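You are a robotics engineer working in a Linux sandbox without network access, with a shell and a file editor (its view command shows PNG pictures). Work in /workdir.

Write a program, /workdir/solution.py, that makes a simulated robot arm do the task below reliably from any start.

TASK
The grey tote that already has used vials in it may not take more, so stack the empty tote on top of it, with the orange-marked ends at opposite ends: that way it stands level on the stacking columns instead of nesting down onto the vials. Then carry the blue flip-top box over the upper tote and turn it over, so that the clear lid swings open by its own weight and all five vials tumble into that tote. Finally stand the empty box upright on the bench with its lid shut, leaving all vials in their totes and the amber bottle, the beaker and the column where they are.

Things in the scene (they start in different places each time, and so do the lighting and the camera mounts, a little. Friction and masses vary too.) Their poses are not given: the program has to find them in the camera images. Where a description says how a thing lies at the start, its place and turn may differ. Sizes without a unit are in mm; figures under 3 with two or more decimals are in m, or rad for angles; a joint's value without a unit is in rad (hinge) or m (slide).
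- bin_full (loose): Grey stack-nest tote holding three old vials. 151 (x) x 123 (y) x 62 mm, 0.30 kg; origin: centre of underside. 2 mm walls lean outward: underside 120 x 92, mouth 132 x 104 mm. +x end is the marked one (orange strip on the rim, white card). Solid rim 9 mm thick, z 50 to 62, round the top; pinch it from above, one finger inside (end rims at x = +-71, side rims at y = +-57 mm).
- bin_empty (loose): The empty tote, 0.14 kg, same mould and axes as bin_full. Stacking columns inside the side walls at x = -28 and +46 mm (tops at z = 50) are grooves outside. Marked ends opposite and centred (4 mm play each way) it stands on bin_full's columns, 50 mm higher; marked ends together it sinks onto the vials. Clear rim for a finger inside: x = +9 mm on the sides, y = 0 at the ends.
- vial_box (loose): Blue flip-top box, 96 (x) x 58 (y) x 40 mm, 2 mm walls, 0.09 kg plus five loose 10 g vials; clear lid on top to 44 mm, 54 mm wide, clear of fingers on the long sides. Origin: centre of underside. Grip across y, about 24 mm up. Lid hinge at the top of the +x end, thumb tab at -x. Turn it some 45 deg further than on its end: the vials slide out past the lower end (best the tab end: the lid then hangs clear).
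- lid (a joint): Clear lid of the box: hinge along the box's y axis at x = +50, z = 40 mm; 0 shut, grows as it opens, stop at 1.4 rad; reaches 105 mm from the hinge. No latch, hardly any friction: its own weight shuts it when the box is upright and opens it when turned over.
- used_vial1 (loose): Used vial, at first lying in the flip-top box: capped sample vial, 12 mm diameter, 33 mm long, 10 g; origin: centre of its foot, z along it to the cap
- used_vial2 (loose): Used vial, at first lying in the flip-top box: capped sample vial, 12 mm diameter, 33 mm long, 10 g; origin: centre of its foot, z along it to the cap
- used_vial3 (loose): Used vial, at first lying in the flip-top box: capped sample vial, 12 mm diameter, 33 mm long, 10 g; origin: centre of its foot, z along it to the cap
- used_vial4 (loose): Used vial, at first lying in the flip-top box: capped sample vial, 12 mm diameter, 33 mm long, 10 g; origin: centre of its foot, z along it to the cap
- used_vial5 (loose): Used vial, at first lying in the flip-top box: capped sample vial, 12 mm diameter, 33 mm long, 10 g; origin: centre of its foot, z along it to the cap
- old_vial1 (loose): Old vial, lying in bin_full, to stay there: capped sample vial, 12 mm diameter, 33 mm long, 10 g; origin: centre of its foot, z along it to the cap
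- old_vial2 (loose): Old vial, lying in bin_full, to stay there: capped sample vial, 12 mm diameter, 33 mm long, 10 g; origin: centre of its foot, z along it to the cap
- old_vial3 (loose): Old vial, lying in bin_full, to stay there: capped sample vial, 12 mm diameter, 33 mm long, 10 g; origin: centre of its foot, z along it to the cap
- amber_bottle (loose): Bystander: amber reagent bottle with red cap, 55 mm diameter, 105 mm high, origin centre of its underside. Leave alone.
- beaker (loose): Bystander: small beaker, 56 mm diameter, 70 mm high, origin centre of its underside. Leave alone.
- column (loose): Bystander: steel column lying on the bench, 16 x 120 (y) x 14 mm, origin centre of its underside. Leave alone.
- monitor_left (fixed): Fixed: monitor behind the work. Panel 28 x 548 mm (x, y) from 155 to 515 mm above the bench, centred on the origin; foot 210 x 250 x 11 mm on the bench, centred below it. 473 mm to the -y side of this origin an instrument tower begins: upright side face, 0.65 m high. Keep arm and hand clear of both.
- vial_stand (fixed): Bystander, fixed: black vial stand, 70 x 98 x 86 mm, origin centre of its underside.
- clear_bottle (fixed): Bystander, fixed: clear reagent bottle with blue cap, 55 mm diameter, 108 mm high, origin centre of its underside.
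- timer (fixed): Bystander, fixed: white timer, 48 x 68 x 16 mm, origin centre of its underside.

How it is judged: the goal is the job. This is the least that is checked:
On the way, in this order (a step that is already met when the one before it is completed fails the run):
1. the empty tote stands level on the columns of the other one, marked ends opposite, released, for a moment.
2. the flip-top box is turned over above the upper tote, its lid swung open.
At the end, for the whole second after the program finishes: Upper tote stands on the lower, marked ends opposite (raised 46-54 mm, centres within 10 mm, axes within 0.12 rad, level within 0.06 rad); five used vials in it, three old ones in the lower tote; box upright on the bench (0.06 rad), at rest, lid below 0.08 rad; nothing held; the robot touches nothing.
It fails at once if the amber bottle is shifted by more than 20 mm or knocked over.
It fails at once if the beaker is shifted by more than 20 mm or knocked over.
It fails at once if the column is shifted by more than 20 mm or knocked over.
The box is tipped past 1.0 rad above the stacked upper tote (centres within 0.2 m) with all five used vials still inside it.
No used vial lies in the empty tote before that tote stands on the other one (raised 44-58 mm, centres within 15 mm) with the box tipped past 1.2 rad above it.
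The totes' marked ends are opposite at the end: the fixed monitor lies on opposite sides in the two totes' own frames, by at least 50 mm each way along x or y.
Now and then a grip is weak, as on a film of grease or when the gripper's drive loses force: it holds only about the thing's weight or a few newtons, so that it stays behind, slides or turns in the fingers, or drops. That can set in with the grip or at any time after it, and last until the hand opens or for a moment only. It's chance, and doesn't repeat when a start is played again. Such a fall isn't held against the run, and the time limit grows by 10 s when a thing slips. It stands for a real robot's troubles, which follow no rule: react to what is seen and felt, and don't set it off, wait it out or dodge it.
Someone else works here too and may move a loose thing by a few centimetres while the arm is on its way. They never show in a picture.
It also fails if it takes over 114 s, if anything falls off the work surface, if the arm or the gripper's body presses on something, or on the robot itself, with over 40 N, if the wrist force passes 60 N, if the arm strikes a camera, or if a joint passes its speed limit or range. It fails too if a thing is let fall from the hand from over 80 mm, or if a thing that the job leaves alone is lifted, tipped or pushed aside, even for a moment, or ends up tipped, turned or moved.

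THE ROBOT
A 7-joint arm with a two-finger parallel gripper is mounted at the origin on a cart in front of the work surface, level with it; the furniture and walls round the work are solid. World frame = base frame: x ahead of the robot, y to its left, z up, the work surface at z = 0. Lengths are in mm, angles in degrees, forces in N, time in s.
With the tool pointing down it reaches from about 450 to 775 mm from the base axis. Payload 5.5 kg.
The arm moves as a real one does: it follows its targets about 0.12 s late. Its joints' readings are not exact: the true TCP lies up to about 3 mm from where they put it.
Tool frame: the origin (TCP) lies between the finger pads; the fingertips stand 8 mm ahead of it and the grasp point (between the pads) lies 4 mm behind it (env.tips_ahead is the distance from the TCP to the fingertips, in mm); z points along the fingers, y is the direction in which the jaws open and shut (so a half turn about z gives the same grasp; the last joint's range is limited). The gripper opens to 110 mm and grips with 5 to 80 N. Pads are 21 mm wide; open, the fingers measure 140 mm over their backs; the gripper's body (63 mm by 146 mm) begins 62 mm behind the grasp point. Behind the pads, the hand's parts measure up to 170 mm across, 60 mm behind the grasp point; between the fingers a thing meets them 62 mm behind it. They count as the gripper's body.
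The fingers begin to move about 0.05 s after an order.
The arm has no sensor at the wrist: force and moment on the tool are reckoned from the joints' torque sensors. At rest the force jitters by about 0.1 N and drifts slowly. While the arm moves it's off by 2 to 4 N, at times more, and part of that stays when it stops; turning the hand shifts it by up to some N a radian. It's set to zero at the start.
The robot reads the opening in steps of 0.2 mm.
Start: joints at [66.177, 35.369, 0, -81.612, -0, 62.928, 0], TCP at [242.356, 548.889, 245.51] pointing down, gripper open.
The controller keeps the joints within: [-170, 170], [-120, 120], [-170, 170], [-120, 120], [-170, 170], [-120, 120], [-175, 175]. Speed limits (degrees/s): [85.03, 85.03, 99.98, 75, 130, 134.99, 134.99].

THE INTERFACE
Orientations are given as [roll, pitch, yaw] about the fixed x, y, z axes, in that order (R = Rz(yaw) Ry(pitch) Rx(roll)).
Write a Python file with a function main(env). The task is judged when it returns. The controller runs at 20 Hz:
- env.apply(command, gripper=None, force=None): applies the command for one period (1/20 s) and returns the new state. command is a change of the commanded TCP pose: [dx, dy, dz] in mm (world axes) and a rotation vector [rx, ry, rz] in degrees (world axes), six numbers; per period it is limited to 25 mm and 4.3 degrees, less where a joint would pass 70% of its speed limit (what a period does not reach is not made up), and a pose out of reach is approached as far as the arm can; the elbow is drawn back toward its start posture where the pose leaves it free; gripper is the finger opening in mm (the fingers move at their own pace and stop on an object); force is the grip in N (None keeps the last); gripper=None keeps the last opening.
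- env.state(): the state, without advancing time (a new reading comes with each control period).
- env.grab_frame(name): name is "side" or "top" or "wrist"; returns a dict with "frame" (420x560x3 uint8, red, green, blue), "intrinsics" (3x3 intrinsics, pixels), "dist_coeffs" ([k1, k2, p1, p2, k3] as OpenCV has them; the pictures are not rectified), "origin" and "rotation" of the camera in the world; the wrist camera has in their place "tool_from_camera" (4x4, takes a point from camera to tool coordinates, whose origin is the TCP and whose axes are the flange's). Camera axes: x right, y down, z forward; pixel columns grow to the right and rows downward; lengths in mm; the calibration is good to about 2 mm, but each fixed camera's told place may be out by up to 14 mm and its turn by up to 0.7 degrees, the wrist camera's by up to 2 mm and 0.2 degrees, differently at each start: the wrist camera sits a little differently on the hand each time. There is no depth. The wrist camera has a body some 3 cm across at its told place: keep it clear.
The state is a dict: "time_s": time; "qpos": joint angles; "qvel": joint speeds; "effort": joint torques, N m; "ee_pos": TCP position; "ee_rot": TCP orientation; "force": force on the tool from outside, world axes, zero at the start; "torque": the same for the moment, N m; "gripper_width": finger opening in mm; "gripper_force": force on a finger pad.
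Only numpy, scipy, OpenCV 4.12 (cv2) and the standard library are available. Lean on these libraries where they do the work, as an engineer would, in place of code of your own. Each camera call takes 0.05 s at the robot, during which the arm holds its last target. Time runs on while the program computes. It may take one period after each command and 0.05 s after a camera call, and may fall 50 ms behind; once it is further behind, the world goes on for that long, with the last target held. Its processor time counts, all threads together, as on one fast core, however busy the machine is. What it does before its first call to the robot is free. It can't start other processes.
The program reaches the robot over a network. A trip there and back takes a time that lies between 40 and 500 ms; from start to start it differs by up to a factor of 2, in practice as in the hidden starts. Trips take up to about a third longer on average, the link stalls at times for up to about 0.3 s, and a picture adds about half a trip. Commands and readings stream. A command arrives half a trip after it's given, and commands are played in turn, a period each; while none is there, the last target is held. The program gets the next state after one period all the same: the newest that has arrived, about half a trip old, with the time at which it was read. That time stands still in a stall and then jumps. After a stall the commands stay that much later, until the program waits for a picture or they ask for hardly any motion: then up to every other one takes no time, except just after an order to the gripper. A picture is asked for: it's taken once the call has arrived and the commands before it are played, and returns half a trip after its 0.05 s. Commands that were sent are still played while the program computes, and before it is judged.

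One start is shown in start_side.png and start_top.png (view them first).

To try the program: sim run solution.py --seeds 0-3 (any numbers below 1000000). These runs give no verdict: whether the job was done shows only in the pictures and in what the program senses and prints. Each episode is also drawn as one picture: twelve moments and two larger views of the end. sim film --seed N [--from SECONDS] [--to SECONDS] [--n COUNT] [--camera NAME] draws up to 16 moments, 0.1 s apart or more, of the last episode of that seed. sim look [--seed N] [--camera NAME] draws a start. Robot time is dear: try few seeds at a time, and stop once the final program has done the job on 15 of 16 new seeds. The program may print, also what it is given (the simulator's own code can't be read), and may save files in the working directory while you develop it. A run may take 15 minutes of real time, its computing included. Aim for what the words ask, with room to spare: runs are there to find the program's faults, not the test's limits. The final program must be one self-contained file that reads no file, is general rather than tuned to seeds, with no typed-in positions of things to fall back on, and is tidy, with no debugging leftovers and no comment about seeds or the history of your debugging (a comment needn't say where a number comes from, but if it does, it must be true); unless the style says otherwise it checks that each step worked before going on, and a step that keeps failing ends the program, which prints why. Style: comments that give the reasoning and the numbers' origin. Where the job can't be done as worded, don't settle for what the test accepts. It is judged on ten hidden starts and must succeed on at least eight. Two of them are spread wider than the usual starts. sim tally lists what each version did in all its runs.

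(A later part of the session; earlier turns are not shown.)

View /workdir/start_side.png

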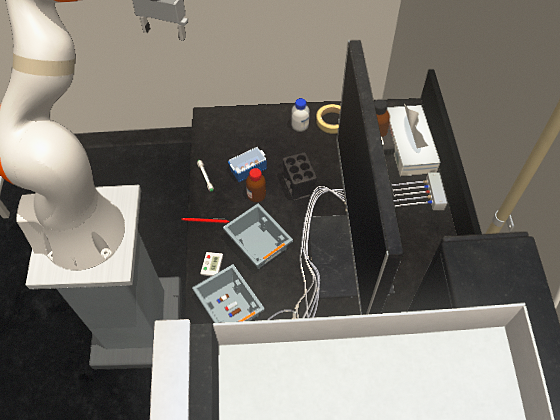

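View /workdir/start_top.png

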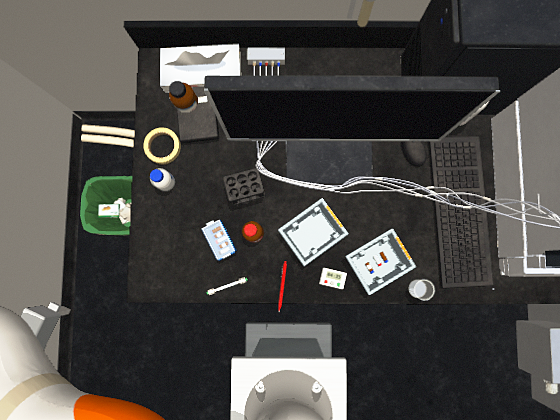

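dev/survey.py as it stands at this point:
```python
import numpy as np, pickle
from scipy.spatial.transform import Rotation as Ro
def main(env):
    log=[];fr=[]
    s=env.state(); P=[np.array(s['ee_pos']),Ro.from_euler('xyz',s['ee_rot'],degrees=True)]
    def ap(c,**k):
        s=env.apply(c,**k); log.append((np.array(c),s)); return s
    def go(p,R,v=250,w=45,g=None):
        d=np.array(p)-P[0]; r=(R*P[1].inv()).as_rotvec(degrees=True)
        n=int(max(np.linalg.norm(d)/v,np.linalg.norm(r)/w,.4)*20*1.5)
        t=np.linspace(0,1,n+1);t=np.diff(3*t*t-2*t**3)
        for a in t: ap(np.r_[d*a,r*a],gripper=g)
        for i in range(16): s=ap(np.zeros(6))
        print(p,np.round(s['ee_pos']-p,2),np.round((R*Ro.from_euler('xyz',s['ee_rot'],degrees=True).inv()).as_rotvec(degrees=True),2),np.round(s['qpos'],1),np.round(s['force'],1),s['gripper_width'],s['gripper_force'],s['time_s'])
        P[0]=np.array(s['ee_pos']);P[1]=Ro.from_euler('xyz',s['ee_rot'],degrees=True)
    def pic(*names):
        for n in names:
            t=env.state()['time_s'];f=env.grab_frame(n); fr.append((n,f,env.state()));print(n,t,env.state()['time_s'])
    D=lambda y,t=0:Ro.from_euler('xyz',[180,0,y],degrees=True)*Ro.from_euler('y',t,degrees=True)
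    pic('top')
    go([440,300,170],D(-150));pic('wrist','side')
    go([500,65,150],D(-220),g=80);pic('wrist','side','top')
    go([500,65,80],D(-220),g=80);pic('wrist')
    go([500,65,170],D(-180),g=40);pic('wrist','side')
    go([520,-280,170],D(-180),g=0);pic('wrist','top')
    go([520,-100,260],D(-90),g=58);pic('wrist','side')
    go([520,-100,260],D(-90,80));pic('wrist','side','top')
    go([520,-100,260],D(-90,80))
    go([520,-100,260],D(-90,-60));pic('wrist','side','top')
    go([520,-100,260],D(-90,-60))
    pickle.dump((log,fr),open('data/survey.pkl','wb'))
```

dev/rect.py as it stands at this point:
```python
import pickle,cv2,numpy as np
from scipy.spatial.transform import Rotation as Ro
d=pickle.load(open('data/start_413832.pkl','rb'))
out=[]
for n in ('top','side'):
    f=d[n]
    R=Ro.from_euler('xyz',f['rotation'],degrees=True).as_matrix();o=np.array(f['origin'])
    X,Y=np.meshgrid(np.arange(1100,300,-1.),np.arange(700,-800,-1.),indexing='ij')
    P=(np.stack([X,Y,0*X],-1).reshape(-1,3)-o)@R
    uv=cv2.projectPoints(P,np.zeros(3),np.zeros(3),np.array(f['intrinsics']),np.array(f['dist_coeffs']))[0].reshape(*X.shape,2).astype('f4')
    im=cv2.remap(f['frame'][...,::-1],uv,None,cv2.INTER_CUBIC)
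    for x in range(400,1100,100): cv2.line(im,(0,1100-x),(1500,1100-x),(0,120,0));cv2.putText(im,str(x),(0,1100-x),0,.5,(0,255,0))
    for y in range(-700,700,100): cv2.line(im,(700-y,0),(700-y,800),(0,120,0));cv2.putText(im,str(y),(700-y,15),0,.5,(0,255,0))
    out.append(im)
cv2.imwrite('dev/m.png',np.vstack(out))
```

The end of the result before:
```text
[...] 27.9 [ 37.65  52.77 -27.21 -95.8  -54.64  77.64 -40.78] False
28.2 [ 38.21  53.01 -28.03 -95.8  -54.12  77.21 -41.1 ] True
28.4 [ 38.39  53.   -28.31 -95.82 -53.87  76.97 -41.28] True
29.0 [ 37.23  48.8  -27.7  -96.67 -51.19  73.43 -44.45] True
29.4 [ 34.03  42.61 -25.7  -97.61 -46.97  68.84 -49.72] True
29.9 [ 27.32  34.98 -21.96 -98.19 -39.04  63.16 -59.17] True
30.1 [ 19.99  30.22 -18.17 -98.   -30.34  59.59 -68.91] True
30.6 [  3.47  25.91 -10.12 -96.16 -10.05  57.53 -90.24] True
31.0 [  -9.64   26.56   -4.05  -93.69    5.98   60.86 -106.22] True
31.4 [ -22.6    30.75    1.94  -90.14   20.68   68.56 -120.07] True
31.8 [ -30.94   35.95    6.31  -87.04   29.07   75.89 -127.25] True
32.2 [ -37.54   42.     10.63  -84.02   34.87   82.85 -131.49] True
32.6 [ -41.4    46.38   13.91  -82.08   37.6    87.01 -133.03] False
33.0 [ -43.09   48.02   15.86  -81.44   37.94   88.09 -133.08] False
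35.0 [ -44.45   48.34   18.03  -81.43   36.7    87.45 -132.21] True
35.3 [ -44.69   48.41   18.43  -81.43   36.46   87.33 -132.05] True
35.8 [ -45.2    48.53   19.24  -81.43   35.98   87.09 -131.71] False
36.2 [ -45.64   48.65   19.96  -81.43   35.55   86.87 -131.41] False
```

```bash
cd /workdir; mkdir -p data/top; for s in $(seq 0 47); do p=$(sim look --seed $s --camera top | sed 's/picture: //'); mv $p data/top/$s.png; done
cat > dev/meas.py <<'E'
import pickle,cv2,numpy as np
from scipy.spatial.transform import Rotation as Ro
log,fr=pickle.load(open('data/survey.pkl','rb'))
def cam(f,s):
    T=np.eye(4)
    if 'origin' in f: T[:3,:3]=Ro.from_euler('xyz',f['rotation'],degrees=True).as_matrix();T[:3,3]=f['origin'];return T
    T[:3,:3]=Ro.from_euler('xyz',s['ee_rot'],degrees=True).as_matrix();T[:3,3]=s['ee_pos'];return T@f['tool_from_camera']
def rect(f,s,c,yaw,z,half,gain=1):
    T=cam(f,s);a=np.linspace(-half,half,801);X,Y=np.meshgrid(a,-a);C,S=np.cos(np.radians(yaw)),np.sin(np.radians(yaw))
    P=(np.stack([c[0]+C*X-S*Y,c[1]+S*X+C*Y,0*X+z],-1).reshape(-1,3)-T[:3,3])@T[:3,:3]
    uv=cv2.projectPoints(P,np.zeros(3),np.zeros(3),np.array(f['intrinsics']),np.array(f['dist_coeffs']))[0].reshape(*X.shape,2).astype('f4')
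    im=cv2.convertScaleAbs(cv2.remap(f['frame'][...,::-1],uv,None,cv2.INTER_CUBIC),alpha=gain)
    for i in range(-half,half+1,10):
      for j in range(-half,half+1,10): cv2.circle(im,(int(400+i*400/half),int(400+j*400/half)),2+(i==0 or j==0),(0,0,255),-1)
    return im
W=[(f,s) for n,f,s in fr if n=='wrist'];T=[(f,s) for n,f,s in fr if n=='top']
cv2.imwrite('dev/m.png',np.vstack([np.hstack([rect(*W[2],(497,70),-55,44,80),rect(*W[0],(440,305),-77,62,100)]),np.hstack([rect(*T[0],(665,262),4,86,80,2),cv2.resize(cv2.convertScaleAbs(T[0][0]['frame'][:400,160:,::-1],alpha=2.5),(801,801))])]))
E
python3 dev/meas.py
```

View /workdir/dev/m.png

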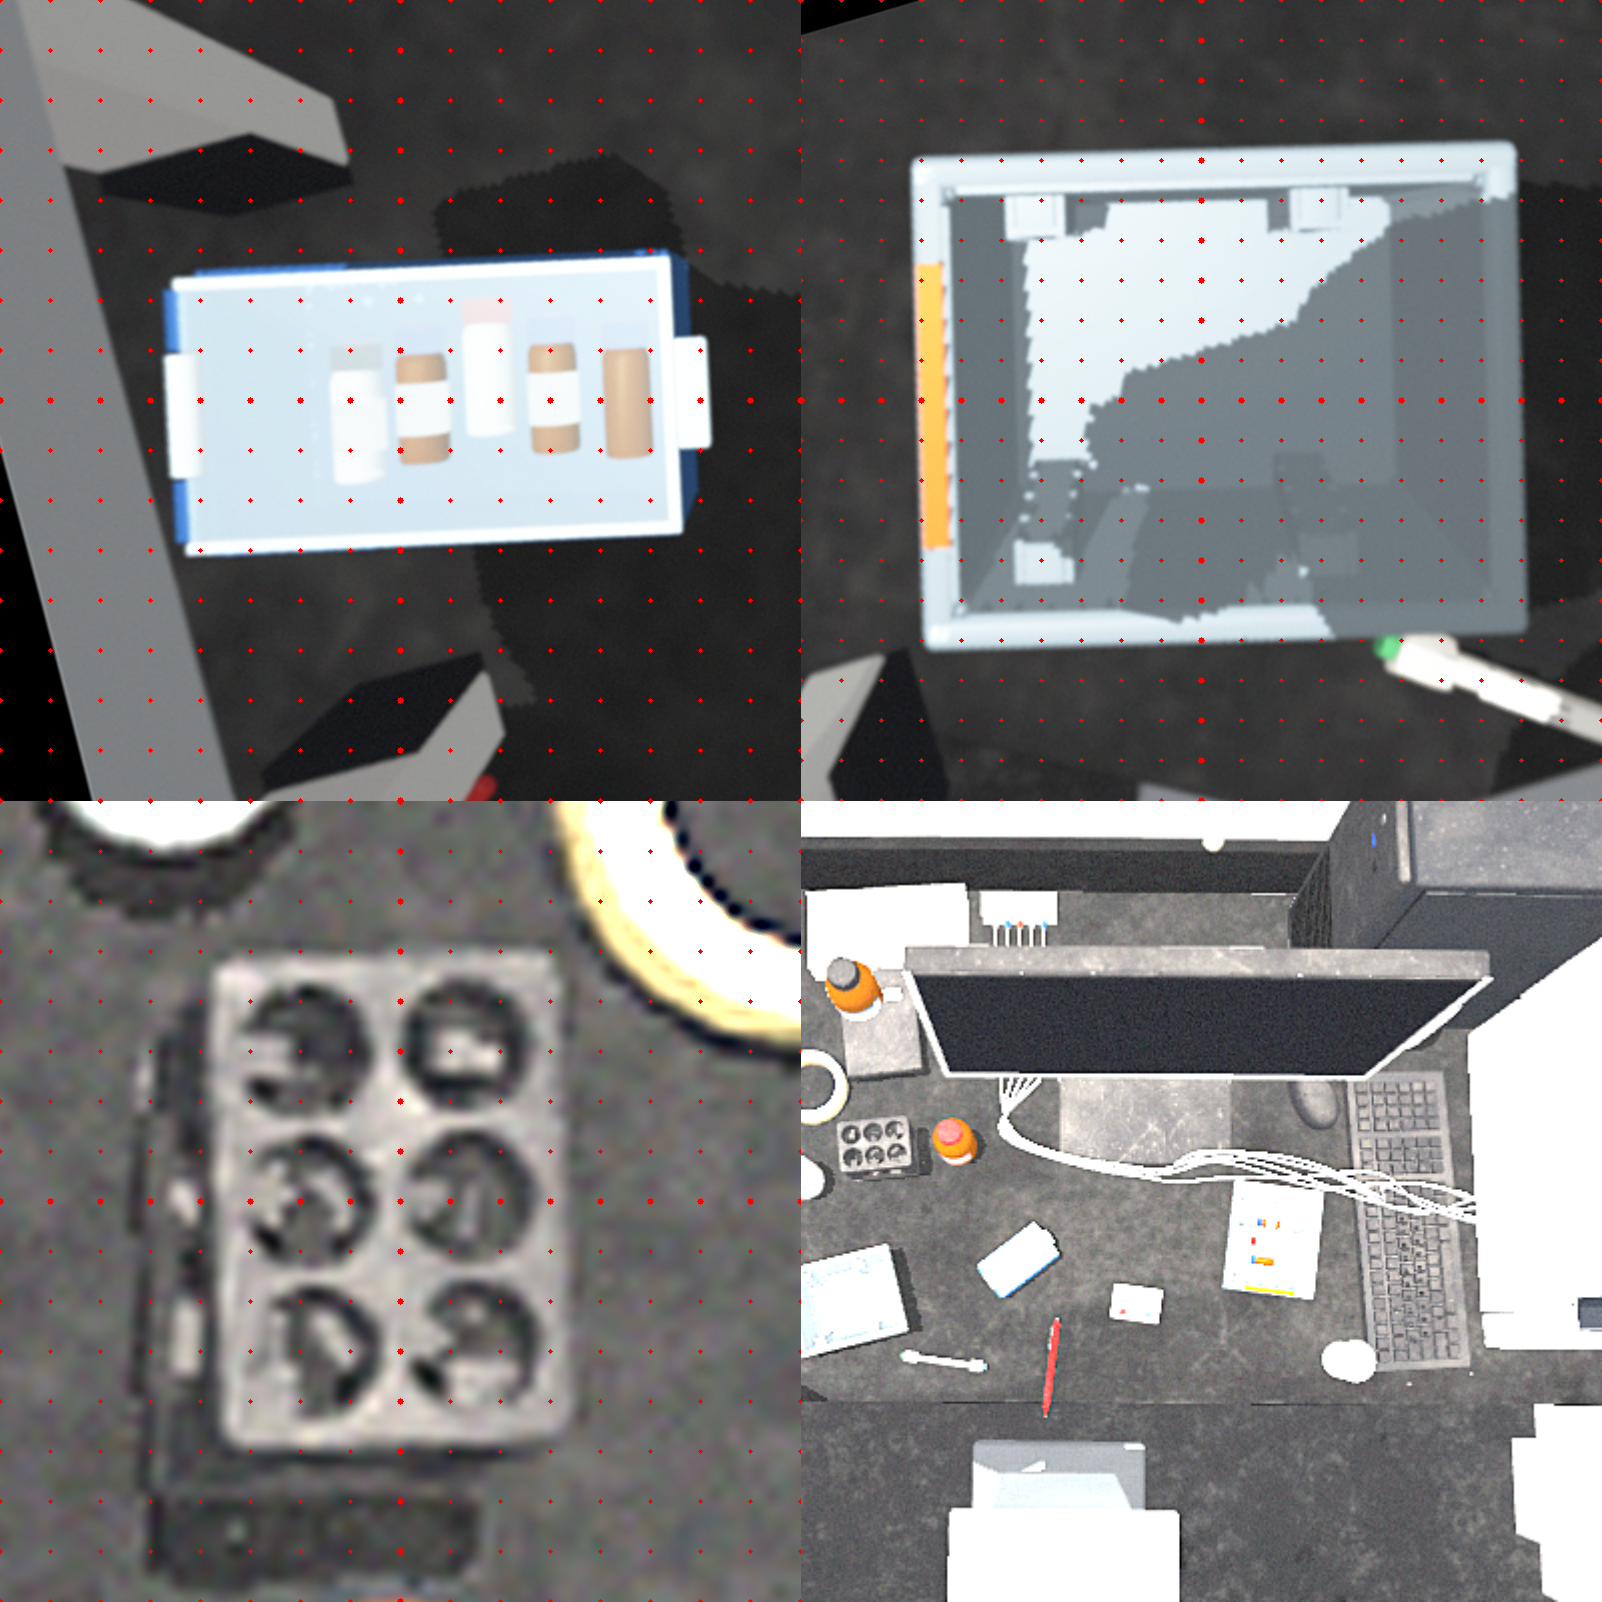

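```bash
cd /workdir; cat > dev/a_vision.py <<'E'
"""Stack the empty tote on the full one, then empty the flip-top box into it.

Units are mm, radians, N and s; a pose is a 4x4 matrix.

The top camera gives a rough map of the bench.  Every grip and every placing is
then measured with the wrist camera, by fitting the thing's outline to the
picture, and measured again from close by in case somebody has moved it.

Pouring turns the box by 135 degrees about the jaw axis.  Gripped from straight
above, that would put the wrist below the bench, so the box is gripped with the
hand leaning far over the hinge end.  Where the arm cannot do that, the box is
first stood on a free spot, turned so that it can.
"""
import itertools

import cv2
import numpy as np
from scipy import ndimage
from scipy.optimize import least_squares
from scipy.spatial.transform import Rotation, Slerp

cv2.setNumThreads(1)    # the processor time of all threads is charged
rad = np.radians


class Failed(Exception):
    """A step did not work; the text says why."""


# ------------------------------------------------------------------ geometry

def pose(position=(0, 0, 0), rotvec=(0, 0, 0)):
    T = np.eye(4)
    T[:3, :3] = cv2.Rodrigues(np.array(rotvec, float))[0]
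    T[:3, 3] = position
    return T


def level(x, y, yaw=0.0, z=0.0):
    return pose((x, y, z), (0, 0, yaw))


def from_euler(position, degrees):
    return pose(position, Rotation.from_euler("xyz", degrees, degrees=True).as_rotvec())


def moved(T, x=0.0, y=0.0, z=0.0):
    """T shifted along the world's axes."""
    return pose((x, y, z)) @ T


def apply(T, points):
    """Points (M, 3) through one pose or through a stack of poses."""
    return np.asarray(points, float) @ np.swapaxes(T[..., :3, :3], -1, -2) + T[..., None, :3, 3]


inv = np.linalg.inv
norm = np.linalg.norm
HALF_TURN = level(0, 0, np.pi)


def wrap(angle):
    return (angle + np.pi) % (2 * np.pi) - np.pi


def yaw_of(T):
    return np.arctan2(T[1, 0], T[0, 0])


def tilt_of(T):
    return np.arccos(np.clip(T[2, 2], -1, 1))


def gap(A, B):
    """Distance and angle between two poses."""
    cosine = (np.trace(A[:3, :3].T @ B[:3, :3]) - 1) / 2
    return norm(A[:3, 3] - B[:3, 3]), np.arccos(np.clip(cosine, -1, 1))


def near(A, B, distance, angle):
    d, a = gap(A, B)
    return d < distance and a < angle


def grid(xs, ys, zs):
    return np.array(list(itertools.product(xs, ys, zs)), float)


def span(half, count):
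    return np.linspace(-half, half, count)


# -------------------------------------------------------------------- things
# Sizes are those of the task sheet unless a comment says otherwise.

class Outline:
    """Edge points in a level plane of a thing, with normals toward the brighter side."""

    def __init__(self, z, *parts, skirt=0.0, foot=0.0):
        edges = np.vstack(parts)
        self.z = z
        self.skirt = skirt      # height of the equally bright upright face below the edge
        self.foot = foot        # how far inside the edge an equally bright wall meets z = 0
        self.points = np.c_[edges[:, :2], np.full(len(edges), z)]
        self.normals = np.c_[edges[:, 2:], np.zeros(len(edges))]


def edge(start, end, normal):
    count = int(norm(np.subtract(end, start)) / 2) + 1
    return np.c_[np.linspace(start, end, count), np.tile(normal, (count, 1))]


def rectangle(hx, hy):
    """The sides of a bright rectangle, without its rounded corners."""
    return np.vstack([edge((s * hx, 4 - hy), (s * hx, hy - 4), (-s, 0)) for s in (1, -1)]
                     + [edge((4 - hx, s * hy), (hx - 4, s * hy), (0, -s)) for s in (1, -1)])


def circle(radius, centre=(0, 0), bright=True):
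    angles = np.arange(0, 2 * np.pi, 2 / radius)
    outward = np.c_[np.cos(angles), np.sin(angles)]
    return np.c_[outward * radius + centre, -outward if bright else outward]


STACK_RISE = 50.0
TOTE_HEIGHT = 62.0
RIM = Outline(61, rectangle(75.5, 61.5), skirt=10, foot=15.5)
TOTE_HULL = np.vstack([grid((-75.5, 75.5), (-61.5, 61.5), (50, 62)), grid((-60, 60), (-46, 46), [0])])
# The lid's white frame, less the hinge and the tab; measured in wrist pictures.
LID = Outline(44, *[edge((-46, s * 27), (46, s * 27), (0, -s)) for s in (1, -1)],
              *[edge((x, s * 15), (x, s * 25), (-np.sign(x), 0)) for x in (50, -49) for s in (1, -1)],
              skirt=3)
BOX_HULL = grid((-56, 53), (-29, 29), (0, 44))
# The stand's top plate with its six holes; these were measured in a top picture.
STAND = Outline(86, rectangle(35, 49),
                *[circle(13.5, (x, y), bright=False) for x in (-16, 16) for y in (-30, 0, 30)])
BEAKER = Outline(70, circle(28))


def finger_corners(opening, side):
    """One finger in the tool frame: 15 mm thick at the tip, 30 mm at the body."""
    y = side * opening / 2
    return np.vstack([grid((-11, 11), (y, y + side * 15), [8]), grid((-14, 14), (y, y + side * 22), [-66])])


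# -------------------------------------------------------------------- vision

class View:
    """One picture, with its camera's pose and a mask of what the hand hides."""

    def __init__(self, shot, camera):
        self.image = shot["frame"]
        self.K = np.array(shot["intrinsics"], float)
        self.distortion = np.array(shot["dist_coeffs"], float)
        self.camera = camera
        self.hidden = np.zeros(self.image.shape[:2], np.uint8)
        # Red separates the rim and the lid from both the bench and the blue box.
        self.red = self.image[..., 0].astype(np.float32)
        self.hsv = cv2.cvtColor(self.image, cv2.COLOR_RGB2HSV)

    def project(self, points):
        local = apply(inv(self.camera), points)
        local[:, 2] = np.maximum(local[:, 2], 0.6 * norm(local[:, :2], axis=1))   # lens model's range
        return cv2.projectPoints(local, np.zeros(3), np.zeros(3), self.K, self.distortion)[0][:, 0]

    def on_plane(self, pixels, z):
        rays = cv2.undistortPoints(np.array(pixels, float).reshape(-1, 1, 2), self.K, self.distortion)[:, 0]
        rays = np.c_[rays, np.ones(len(rays))] @ self.camera[:3, :3].T
        return self.camera[:3, 3] + rays * ((z - self.camera[2, 3]) / rays[:, 2:])

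    def silhouette(self, corners):
        mask = np.zeros_like(self.hidden)
        return cv2.fillConvexPoly(mask, cv2.convexHull(self.project(corners).round().astype(np.int32)), 1)

    def hide(self, corners):
        self.hidden |= cv2.dilate(self.silhouette(corners), np.ones((17, 17), np.uint8))

    def shows(self, pixels):
        return ndimage.map_coordinates(self.hidden, pixels.T[::-1], order=0, cval=1).T == 0

    def sample(self, image, points):
        """The values of a one-channel image at those world points that are in sight."""
        pixels = self.project(points)
        return ndimage.map_coordinates(image, pixels[self.shows(pixels)].T[::-1], order=0).astype(float)

    def mean(self, image, points):
        values = self.sample(image, points)
        return values.mean() if len(values) else 0.0

    def colour(self, hue_from, hue_to, saturation, value=50):
        """Mask of a hue range (OpenCV's 0..180; hue_from may be negative)."""
        h, s, v = np.moveaxis(self.hsv.astype(int), -1, 0)
        return (((h - hue_from) % 180 <= hue_to - hue_from) & (s > saturation) & (v > value)).astype(np.uint8)

    def plan_pixels(self, z, low, high, step):
        """Pixel of each cell of a level grid; rows run along x, columns along y."""
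        count = np.ceil((np.subtract(high, low)) / step / 8).astype(int) + 1
        knots = grid(*[low[i] + 8 * step * np.arange(count[i]) for i in (0, 1)], [z])
        coarse = self.project(knots).reshape(*count, 2)
        return ndimage.zoom(coarse, (*((8 * count - 7) / count), 1), order=1).astype(np.float32)


def search(view, outline, low, high, yaws, z=0.0, count=1):
    """The best level poses of an outline with its origin between low and high.

    The picture is laid onto the outline's plane and its gradient, scaled so that
    an edge in shadow counts like one in the light, is correlated with the normals.
    """
    step = 2.5
    reach = int(norm(outline.points[:, :2], axis=1).max() / step) + 2
    corner = np.subtract(low, reach * step)
    pixels = view.plan_pixels(z + outline.z, corner, np.add(high, reach * step), step)
    plan = cv2.remap(cv2.blur(view.red, (3, 3)), pixels, None, cv2.INTER_LINEAR, borderMode=cv2.BORDER_REPLICATE)
    slope = np.array(np.gradient(cv2.GaussianBlur(np.log(plan + 15), None, 0.7)))
    slope = (slope * view.shows(pixels) / (norm(slope, axis=0) + 0.06)).astype(np.float32)
    scores = []
    for yaw in yaws:
        turn = level(0, 0, yaw)
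        cells = tuple((apply(turn, outline.points)[:, :2] / step + reach).round().astype(int).T)
        score = 0
        for along, weights in zip(slope, apply(turn, outline.normals).T):
            kernel = np.zeros((2 * reach + 1,) * 2, np.float32)
            np.add.at(kernel, cells, weights / len(weights))
            score = score + cv2.filter2D(along, -1, kernel)
        scores.append(score[reach:-reach, reach:-reach])
    best, which = np.max(scores, axis=0), np.argmax(scores, axis=0)
    found = []
    for _ in range(count):
        i, j = np.unravel_index(best.argmax(), best.shape)
        found.append((level(low[0] + i * step, low[1] + j * step, yaws[which[i, j]], z), float(best[i, j])))
        cv2.circle(best, (int(j), int(i)), reach // 4, -1, -1)
    return found


PLANAR, UPRIGHT, FREE = [0, 1, 5], [0, 1, 2, 5], [0, 1, 2, 3, 4, 5]   # freedoms of a fit


def visible_edges(view, outline, T):
    """Those points of an outline that stand against the background, and their normals."""
    eye = (inv(T) @ view.camera)[:3, 3]
    points = outline.points.copy()
    outside = np.sum((points - eye) * outline.normals, axis=1)
    points[outside > 0, 2] -= outline.skirt
    keep = view.shows(view.project(apply(T, points)))
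    if outline.foot:
        keep &= outside * points[:, 2] < outline.foot * (eye[2] - points[:, 2])
    return points[keep], outline.normals[keep]


def fit(view, outline, T, freedoms=PLANAR, reaches=(9, 5, 3)):
    """Refine a pose on the picture's edges.

    Returns the pose and the share of the visible outline that lies on an edge
    (that of its x or of its y sides, whichever is worse; 0 if too little shows).
    """
    pivot = pose((0, 0, outline.z))

    def varied(values):
        change = np.zeros(6)
        change[freedoms] = values
        return T @ pivot @ pose(change[:3], change[3:] / 60) @ inv(pivot)

    for reach in reaches:
        points, normals = visible_edges(view, outline, T)
        if len(points) < 20:
            return T, 0.0
        pixels = view.project(apply(T, points))
        inward = view.project(apply(T, points + normals)) - pixels
        inward /= norm(inward, axis=1, keepdims=True)
        offsets = np.arange(-reach - 1, reach + 1.1, 0.25)
        lines = (pixels[:, None] + offsets[:, None] * inward[:, None]).astype(np.float32)
        profile = cv2.remap(view.red, lines, None, cv2.INTER_CUBIC, borderMode=cv2.BORDER_REPLICATE)
        bright, dark, offsets = profile[:, 8:], profile[:, :-8], offsets[4:-4]
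        rise = bright - dark
        # Of several steps, the one that starts from the darkest ground is the outline.
        contrast = rise / (dark + 15) * (rise == ndimage.maximum_filter1d(rise, 9, axis=1))
        clear = contrast.max(axis=1) > 0.15
        if clear.sum() < 20:
            return T, 0.0
        targets = pixels + offsets[contrast.argmax(axis=1), None] * inward

        def misses(values):
            miss = np.sum((view.project(apply(varied(values), points)) - targets) * inward, axis=1)
            return np.r_[miss * clear, 0.05 * values]   # the second part pins what cannot be seen

        result = least_squares(misses, np.zeros(len(freedoms)), loss="cauchy", f_scale=reach / 5, max_nfev=12)
        T = varied(result.x)
    on_edge = clear & (np.abs(result.fun[:len(clear)]) < 1.5)
    sides = [on_edge[np.abs(normals[:, axis]) > 0.7] for axis in (0, 1)]
    return T, min(side.sum() / max(len(side), 10) for side in sides)


def mark_ahead(view, tote):
    """The tote's pose with +x toward the orange strip."""
    orange = view.colour(5, 32, 90)
    strip = grid((69, 71, 73), span(30, 13), [TOTE_HEIGHT])
    return max((tote, tote @ HALF_TURN), key=lambda T: view.mean(orange, apply(T, strip)))


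def hinge_ahead(view, box):
    """The box's pose with +x toward the hinge: the white tab reaches further out than the hinge."""
    tab = grid((-53.5, -54.5), span(8, 9), [43])
    return max((box, box @ level(1, 0, np.pi)), key=lambda T: view.mean(view.red, apply(T, tab)))


def vial_share(view, tote):
    """Share of a tote's floor that has the strong colours of vials and their caps."""
    return view.mean(view.colour(0, 180, 90, 30), apply(tote, grid(span(50, 41), span(38, 31), [8])))


def bottle_cap(view, mask, height, low, high):
    """Place of the round patch in a colour mask that is most like a bottle's cap (some 35 mm across)."""
    caps = []
    mask = cv2.morphologyEx(mask, cv2.MORPH_OPEN, np.ones((5, 5), np.uint8))
    for contour in cv2.findContours(mask, cv2.RETR_EXTERNAL, cv2.CHAIN_APPROX_NONE)[0]:
        rim = view.on_plane(contour, height)[:, :2].astype(np.float32)
        centre, radius = cv2.minEnclosingCircle(rim)
        if 10 < radius < 28 and np.all(np.less(low, centre) & np.less(centre, high)):
            caps.append((cv2.contourArea(rim) / radius ** 2, centre))
    return level(*max(caps)[1]) if caps else None


def find_monitor(view):
    """The monitor's pose, from the lower edge of its screen: the largest black patch."""
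    black = (cv2.blur(view.hsv[..., 2], (3, 3)) < 0.5 * np.median(view.hsv[..., 2])).astype(np.uint8)
    black = cv2.morphologyEx(black, cv2.MORPH_OPEN, np.ones((5, 5), np.uint8))
    screens = []
    for contour in cv2.findContours(black, cv2.RETR_EXTERNAL, cv2.CHAIN_APPROX_NONE)[0]:
        if cv2.contourArea(contour) < 3000:
            continue
        corners = view.on_plane(cv2.approxPolyN(contour, 4), 160)
        a, b = sorted(corners[np.argsort(corners[:, 0])[:2]], key=lambda p: p[1])
        face = level(*(a + b)[:2] / 2, np.arctan2(a[0] - b[0], b[1] - a[1]))
        if abs(norm(a - b) - 540) < 50:
            screens.append((cv2.contourArea(contour), face @ pose((14, 0, 0))))
    if not screens:
        raise Failed("the monitor is not to be seen")
    return max(screens, key=lambda screen: screen[0])[1]


ALL_YAWS = rad(np.arange(0, 180, 5))
REACH_LOW, REACH_HIGH = (300, -520), (790, 520)     # the part of the bench that the arm can work on


def find_totes(view):
    """Rough poses of the empty and the full tote in a top picture."""
    found = search(view, RIM, REACH_LOW, REACH_HIGH, ALL_YAWS, count=12)
    first = found[0][0]
    others = [T for T, score in found if gap(T, first)[0] > 115 and score > 0.4]
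    if not others:
        raise Failed("two totes are not to be seen")
    totes = [mark_ahead(view, fit(view, RIM, T, reaches=(2, 2))[0]) for T in (first, others[0])]
    return sorted(totes, key=lambda T: vial_share(view, T))


def find_box(view, totes):
    """Rough pose of the box in a top picture: the best lid outline with blue in it, outside the totes."""
    blue = view.colour(90, 125, 12, 90)
    for T, score in search(view, LID, REACH_LOW, REACH_HIGH, ALL_YAWS, count=30):
        if (score > 0.4 and all(gap(T, tote)[0] > 80 for tote in totes)
                and view.mean(blue, apply(T, grid(span(45, 19), span(24, 11), [44]))) > 0.25):
            return fit(view, LID, T, reaches=(2, 2))[0]
    raise Failed("the box is not to be seen")


def find_bystanders(view, known):
    """Poses of the tall bystanders in a top picture (None for one that is not found)."""
    found = {"amber bottle": bottle_cap(view, view.colour(-8, 4, 130, 110), 100, REACH_LOW, REACH_HIGH),
             "clear bottle": bottle_cap(view, view.colour(110, 125, 150, 110), 103, REACH_LOW, REACH_HIGH)}
    stand, score = search(view, STAND, REACH_LOW, REACH_HIGH, ALL_YAWS)[0]
    found["stand"] = stand if score > 0.15 else None
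    pale = ((view.hsv[..., 1] < 50) & (view.hsv[..., 2] > 100)).astype(np.uint8)
    inside, around = (np.c_[circle(r)[:, :2], np.full(len(circle(r)), 50)] for r in (16, 46))
    beakers = [(score + view.mean(pale, apply(T, inside)) - view.mean(pale, apply(T, around))
                - 5 * view.mean(view.colour(0, 180, 80, 100), apply(T, grid(span(22, 12), span(22, 12), [70]))), T)
               for T, score in search(view, BEAKER, REACH_LOW, REACH_HIGH, [0], count=12)
               if all(gap(T, other)[0] > 55 for other in [*known, *found.values()] if other is not None)]
    found["beaker"] = max(beakers, key=lambda beaker: beaker[0])[1] if beakers else None
    return found
E
cat > dev/t_top.py <<'E'
import sys,time,pickle;sys.path.insert(0,'dev')
from a_vision import *
np.set_printoptions(suppress=True,precision=1,linewidth=200)
f=pickle.load(open('data/start_413832.pkl','rb'))['top'];out=[]
D=lambda T:np.r_[T[:2,3],np.degrees(yaw_of(T))].round()
for s in range(48):
    f['frame']=cv2.imread(f'data/top/{s}.png')[...,::-1].copy();v=View(f,from_euler([409,19,1360],[-174,0,-90.5]));t=time.time()
    im=cv2.resize(f['frame'][...,::-1],None,fx=1,fy=1)
    try:
        e,u=find_totes(v);b=find_box(v,[e,u]);o=find_bystanders(v,[e,u,b]);m=find_monitor(v)
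    except Failed as x: print(s,x);out.append(im[130:320,125:465]);continue
    print(s,D(e),D(u),D(b),D(m),[k for k in o if o[k] is None],round(vial_share(v,e),3),round(vial_share(v,u),3),round(time.time()-t,2))
    def dr(T,ol,c):
        if T is not None:
            for p in v.project(apply(T,ol.points)): cv2.circle(im,tuple(p.round().astype(int)),0,c,-1)
    dr(e,RIM,(0,255,0));dr(u,RIM,(0,0,255));dr(b,LID,(255,0,255));dr(o['stand'],Outline(86,rectangle(35,49)),(0,255,255));dr(o['beaker'],BEAKER,(0,0,255))
    for k in('amber bottle','clear bottle'):dr(o[k],Outline(100,circle(28)),(0,255,0))
    for T in(e,u):cv2.circle(im,tuple(v.project(apply(T,[[90,0,62]]))[0].astype(int)),3,(0,160,255),-1)
    cv2.putText(im,str(s),(130,315),0,.5,(0,255,0));out.append(im[130:320,125:465])
cv2.imwrite('dev/m.png',np.vstack([np.hstack(out[i:i+6]) for i in range(0,48,6)]))
log,fr=pickle.load(open('data/survey.pkl','rb'))
W=[(f,s) for n,f,s in fr if n=='wrist']
for i,ol,c in((0,RIM,(440,300)),(1,LID,(500,65)),(2,LID,(500,65)),(3,LID,(500,65)),(7,LID,(500,65)),(4,RIM,(520,-280)),(7,RIM,(440,300))):
    f,s=W[i];H=from_euler(s['ee_pos'],s['ee_rot']);v=View(f,H@f['tool_from_camera']);t=time.time()
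    for k in(1,-1):v.hide(apply(H,finger_corners(s['gripper_width'],k)))
    v.hidden[365:]=1
    T,sc=search(v,ol,np.subtract(c,60),np.add(c,60),ALL_YAWS)[0]
    for fd in (PLANAR,UPRIGHT,FREE):
        T,q=fit(v,ol,T,fd);T=(mark_ahead if ol is RIM else hinge_ahead)(v,T);print(i,round(sc,2),T[:3,3],np.degrees([yaw_of(T),tilt_of(T)]),round(q,2),round(time.time()-t,2))
E
OMP_NUM_THREADS=1 python3 dev/t_top.py
```

View /workdir/dev/m.png

```text
0 [429. 301. 104.] [ 508. -289.  172.] [485.  62. 127.] [ 733. -122.   -1.] [] 0.0 0.074 1.66
1 [ 521. -158.  -26.] [473. 239. 161.] [620. 122.  25.] [761. -94.   1.] [] 0.0 0.071 1.62
2 [ 451.  154. -175.] [ 479.  -28. -167.] [ 549. -265.  134.] [750. -99.   1.] [] 0.0 0.072 1.6
3 [ 525. -184. -125.] [565. 240.  36.] [501.  47.   2.] [ 749. -108.    0.] [] 0.0 0.063 1.59
4 [ 553.  293. -125.] [ 522.   69. -159.] [ 517. -330.   -3.] [722. -93.   1.] ['amber bottle'] 0.0 0.068 1.61
5 [ 495.   75. -153.] [ 555. -257.  -80.] [398. 274. 165.] [737. -98.   0.] [] 0.0 0.068 1.6
6 [527.  97. -51.] [ 430. -179.  -51.] [534. 276.  35.] [746. -98.  -2.] [] 0.0 0.064 1.61
7 [516. 255.  96.] [ 512. -239. -117.] [555. -23. 141.] [756. -85.   0.] [] 0.0 0.072 1.58
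8 [ 511. -215.  -46.] [496. 111. 110.] [530. 270. 154.] [738. -93.   1.] [] 0.0 0.068 1.58
9 [494. 330. 146.] [ 538. -134.  100.] [587.  68. 133.] [ 742. -120.   -1.] [] 0.0 0.065 1.56
10 the monitor is not to be seen
11 [489. -60. 103.] [ 473. -307. -170.] [479. 390. 144.] [ 724. -113.   -1.] [] 0.0 0.079 1.6
12 [ 488.  261. -152.] [ 457. -157. -110.] [524. 116.  -1.] [ 734. -101.   -2.] [] 0.0 0.063 1.64
13 the monitor is not to be seen
14 [ 478. -221.   79.] [471. 148. 115.] [514. -23. 129.] [ 733. -101.    1.] [] 0.0 0.074 1.6
15 [ 478. -281.  -72.] [ 533.   20. -174.] [457. 271.  63.] [ 746. -118.   -0.] [] 0.0 0.061 1.59
16 [442. 288. 130.] [ 466. -278.  -56.] [468. -40.  26.] [ 746. -110.   -0.] [] 0.0 0.068 1.61
17 the monitor is not to be seen
18 [ 533. -266.   37.] [ 504.  -86. -156.] [454. 208.  17.] [ 741. -110.    0.] [] 0.0 0.068 1.58
19 [ 398. -172.    4.] [ 484.  307. -140.] [493.  70.   7.] [ 738. -110.    0.] [] 0.0 0.073 1.6
20 the monitor is not to be seen
21 the monitor is not to be seen
22 [528.  59. 138.] [ 432. -207.   70.] [416. 308. 140.] [ 717. -110.   -1.] [] 0.0 0.061 1.62
23 [424. 316. -90.] [ 541.  128. -132.] [ 558. -294.  152.] [742. -91.  -2.] [] 0.0 0.08 1.66
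24 [ 500.  276. -142.] [543.  77.  12.] [ 473. -259.  173.] [ 753. -118.   -0.] ['amber bottle'] 0.0 0.068 1.61
25 the monitor is not to be seen
26 [ 463. -181. -118.] [553. 224.  64.] [451. 105.   5.] [ 735. -111.   -0.] [] 0.0 0.062 1.6
27 [ 612.  260. -126.] [538.  66. -69.] [ 533. -191.  141.] [746. -92.  -2.] ['amber bottle'] 0.0 0.065 1.63
28 [ 459. -238.  172.] [ 442.  295. -161.] [546. -48.  31.] [748. -82.   1.] [] 0.0 0.076 1.6
29 [521. 153. -65.] [498. -64. -90.] [ 493. -332.    3.] [ 724. -107.   -0.] ['amber bottle'] 0.0 0.068 1.61
30 [ 507.  -30. -141.] [ 481. -271.   23.] [430. 286.  18.] [ 749. -118.   -1.] [] 0.0 0.079 1.59
31 [ 468.  260. -129.] [ 479. -285.  -10.] [540.  89.  63.] [742. -97.  -1.] [] 0.0 0.071 1.61
32 [ 461. -219.   64.] [559. 114. -53.] [435. 365.   9.] [736. -96.  -0.] [] 0.0 0.068 1.56
33 [518. 283.   4.] [ 453. -308.  -89.] [519.  38. 138.] [ 718. -115.    0.] [] 0.0 0.071 1.59
34 the monitor is not to be seen
35 the monitor is not to be seen
36 [ 499.   78. -154.] [ 479. -298.   -5.] [425. 355.  18.] [ 729. -116.    0.] [] 0.0 0.076 1.54
37 [ 454.  289. -158.] [522.  81.  93.] [ 436. -313.   20.] [ 725. -114.   -1.] [] 0.0 0.065 1.57
38 [ 432. -243.  -11.] [426. 114.  71.] [497. 257. 141.] [732. -87.  -0.] [] 0.0 0.069 1.6
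39 [ 525. -110. -115.] [505. 332. -61.] [ 580. -352.    2.] [ 753. -112.    1.] [] 0.0 0.072 1.58
40 [485. -90. -55.] [ 431.  173. -164.] [ 482. -336.  132.] [ 734. -127.   -2.] [] 0.0 0.066 1.57
41 the monitor is not to be seen
42 [402. 304. 109.] [478.  -1.  72.] [ 388. -315.   42.] [ 722. -106.   -2.] [] 0.0 0.065 1.6
43 [ 523. -103.  -94.] [550. 320. 134.] [ 559. -259.   42.] [ 747. -103.    1.] [] 0.0 0.073 1.59
44 [ 431.  112. -121.] [ 527. -184.   97.] [406. 281. 161.] [ 741. -113.    0.] [] 0.0 0.082 1.62
45 [421. 347.  38.] [ 495. -210.  119.] [489.  98.  46.] [728. -97.   0.] [] 0.0 0.074 1.63
46 [454. 286. 101.] [584.  43.  60.] [ 516. -137.   14.] [ 758. -116.    0.] ['amber bottle'] 0.0 0.072 1.59
47 [ 506. -164.  151.] [ 432.  241. -122.] [535.  52.  27.] [ 755. -110.    2.] [] 0.0 0.071 1.59
0 0.81 [442. 301.   0.] [104.6   0. ] 0.94 0.13
0 0.81 [442.2 300.9   1.3] [104.5   0. ] 0.94 0.15
0 0.81 [442.3 301.1   1.3] [104.5   0.3] 0.94 0.18
1 0.86 [500.8  64.9   0. ] [127.7   0. ] 0.5 0.08
1 0.86 [500.8  64.3   6.9] [127.6   0. ] 0.5 0.1
1 0.86 [502.8  61.    5.9] [127.9   4.7] 1.0 0.13
2 0.85 [500.2  64.9   0. ] [127.6   0. ] 0.5 0.09
2 0.85 [500.3  64.3   4.9] [127.6   0. ] 0.78 0.1
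2 0.85 [495.8  60.1   5. ] [127.6   8.8] 0.61 0.14
3 0.84 [501.4  63.3   0. ] [127.7   0. ] 0.5 0.08
3 0.84 [502.   63.9   6.7] [127.6   0. ] 0.5 0.1
3 0.84 [498.1  59.8   4. ] [127.8   7.3] 0.75 0.14
7 0.83 [503.6  62.9   0. ] [127.4   0. ] 0.99 0.08
7 0.83 [503.3  60.5   4.3] [127.7   0. ] 0.54 0.1
7 0.83 [505.3  59.4   3.3] [126.9   2.6] 1.0 0.12
4 0.6 [ 529.4 -289.     0. ] [172.4   0. ] 0.84 0.12
4 0.6 [ 529.3 -289.1    1.6] [172.3   0. ] 0.86 0.14
4 0.6 [ 529.3 -289.1    1.6] [172.3   0. ] 0.86 0.16
7 0.65 [443.9 300.3   0. ] [104.6   0. ] 0.62 0.12
7 0.65 [443.7 301.2  -0.6] [104.7   0. ] 0.62 0.14
7 0.65 [443.7 301.4  -0.8] [104.7   0.1] 0.62 0.16
```

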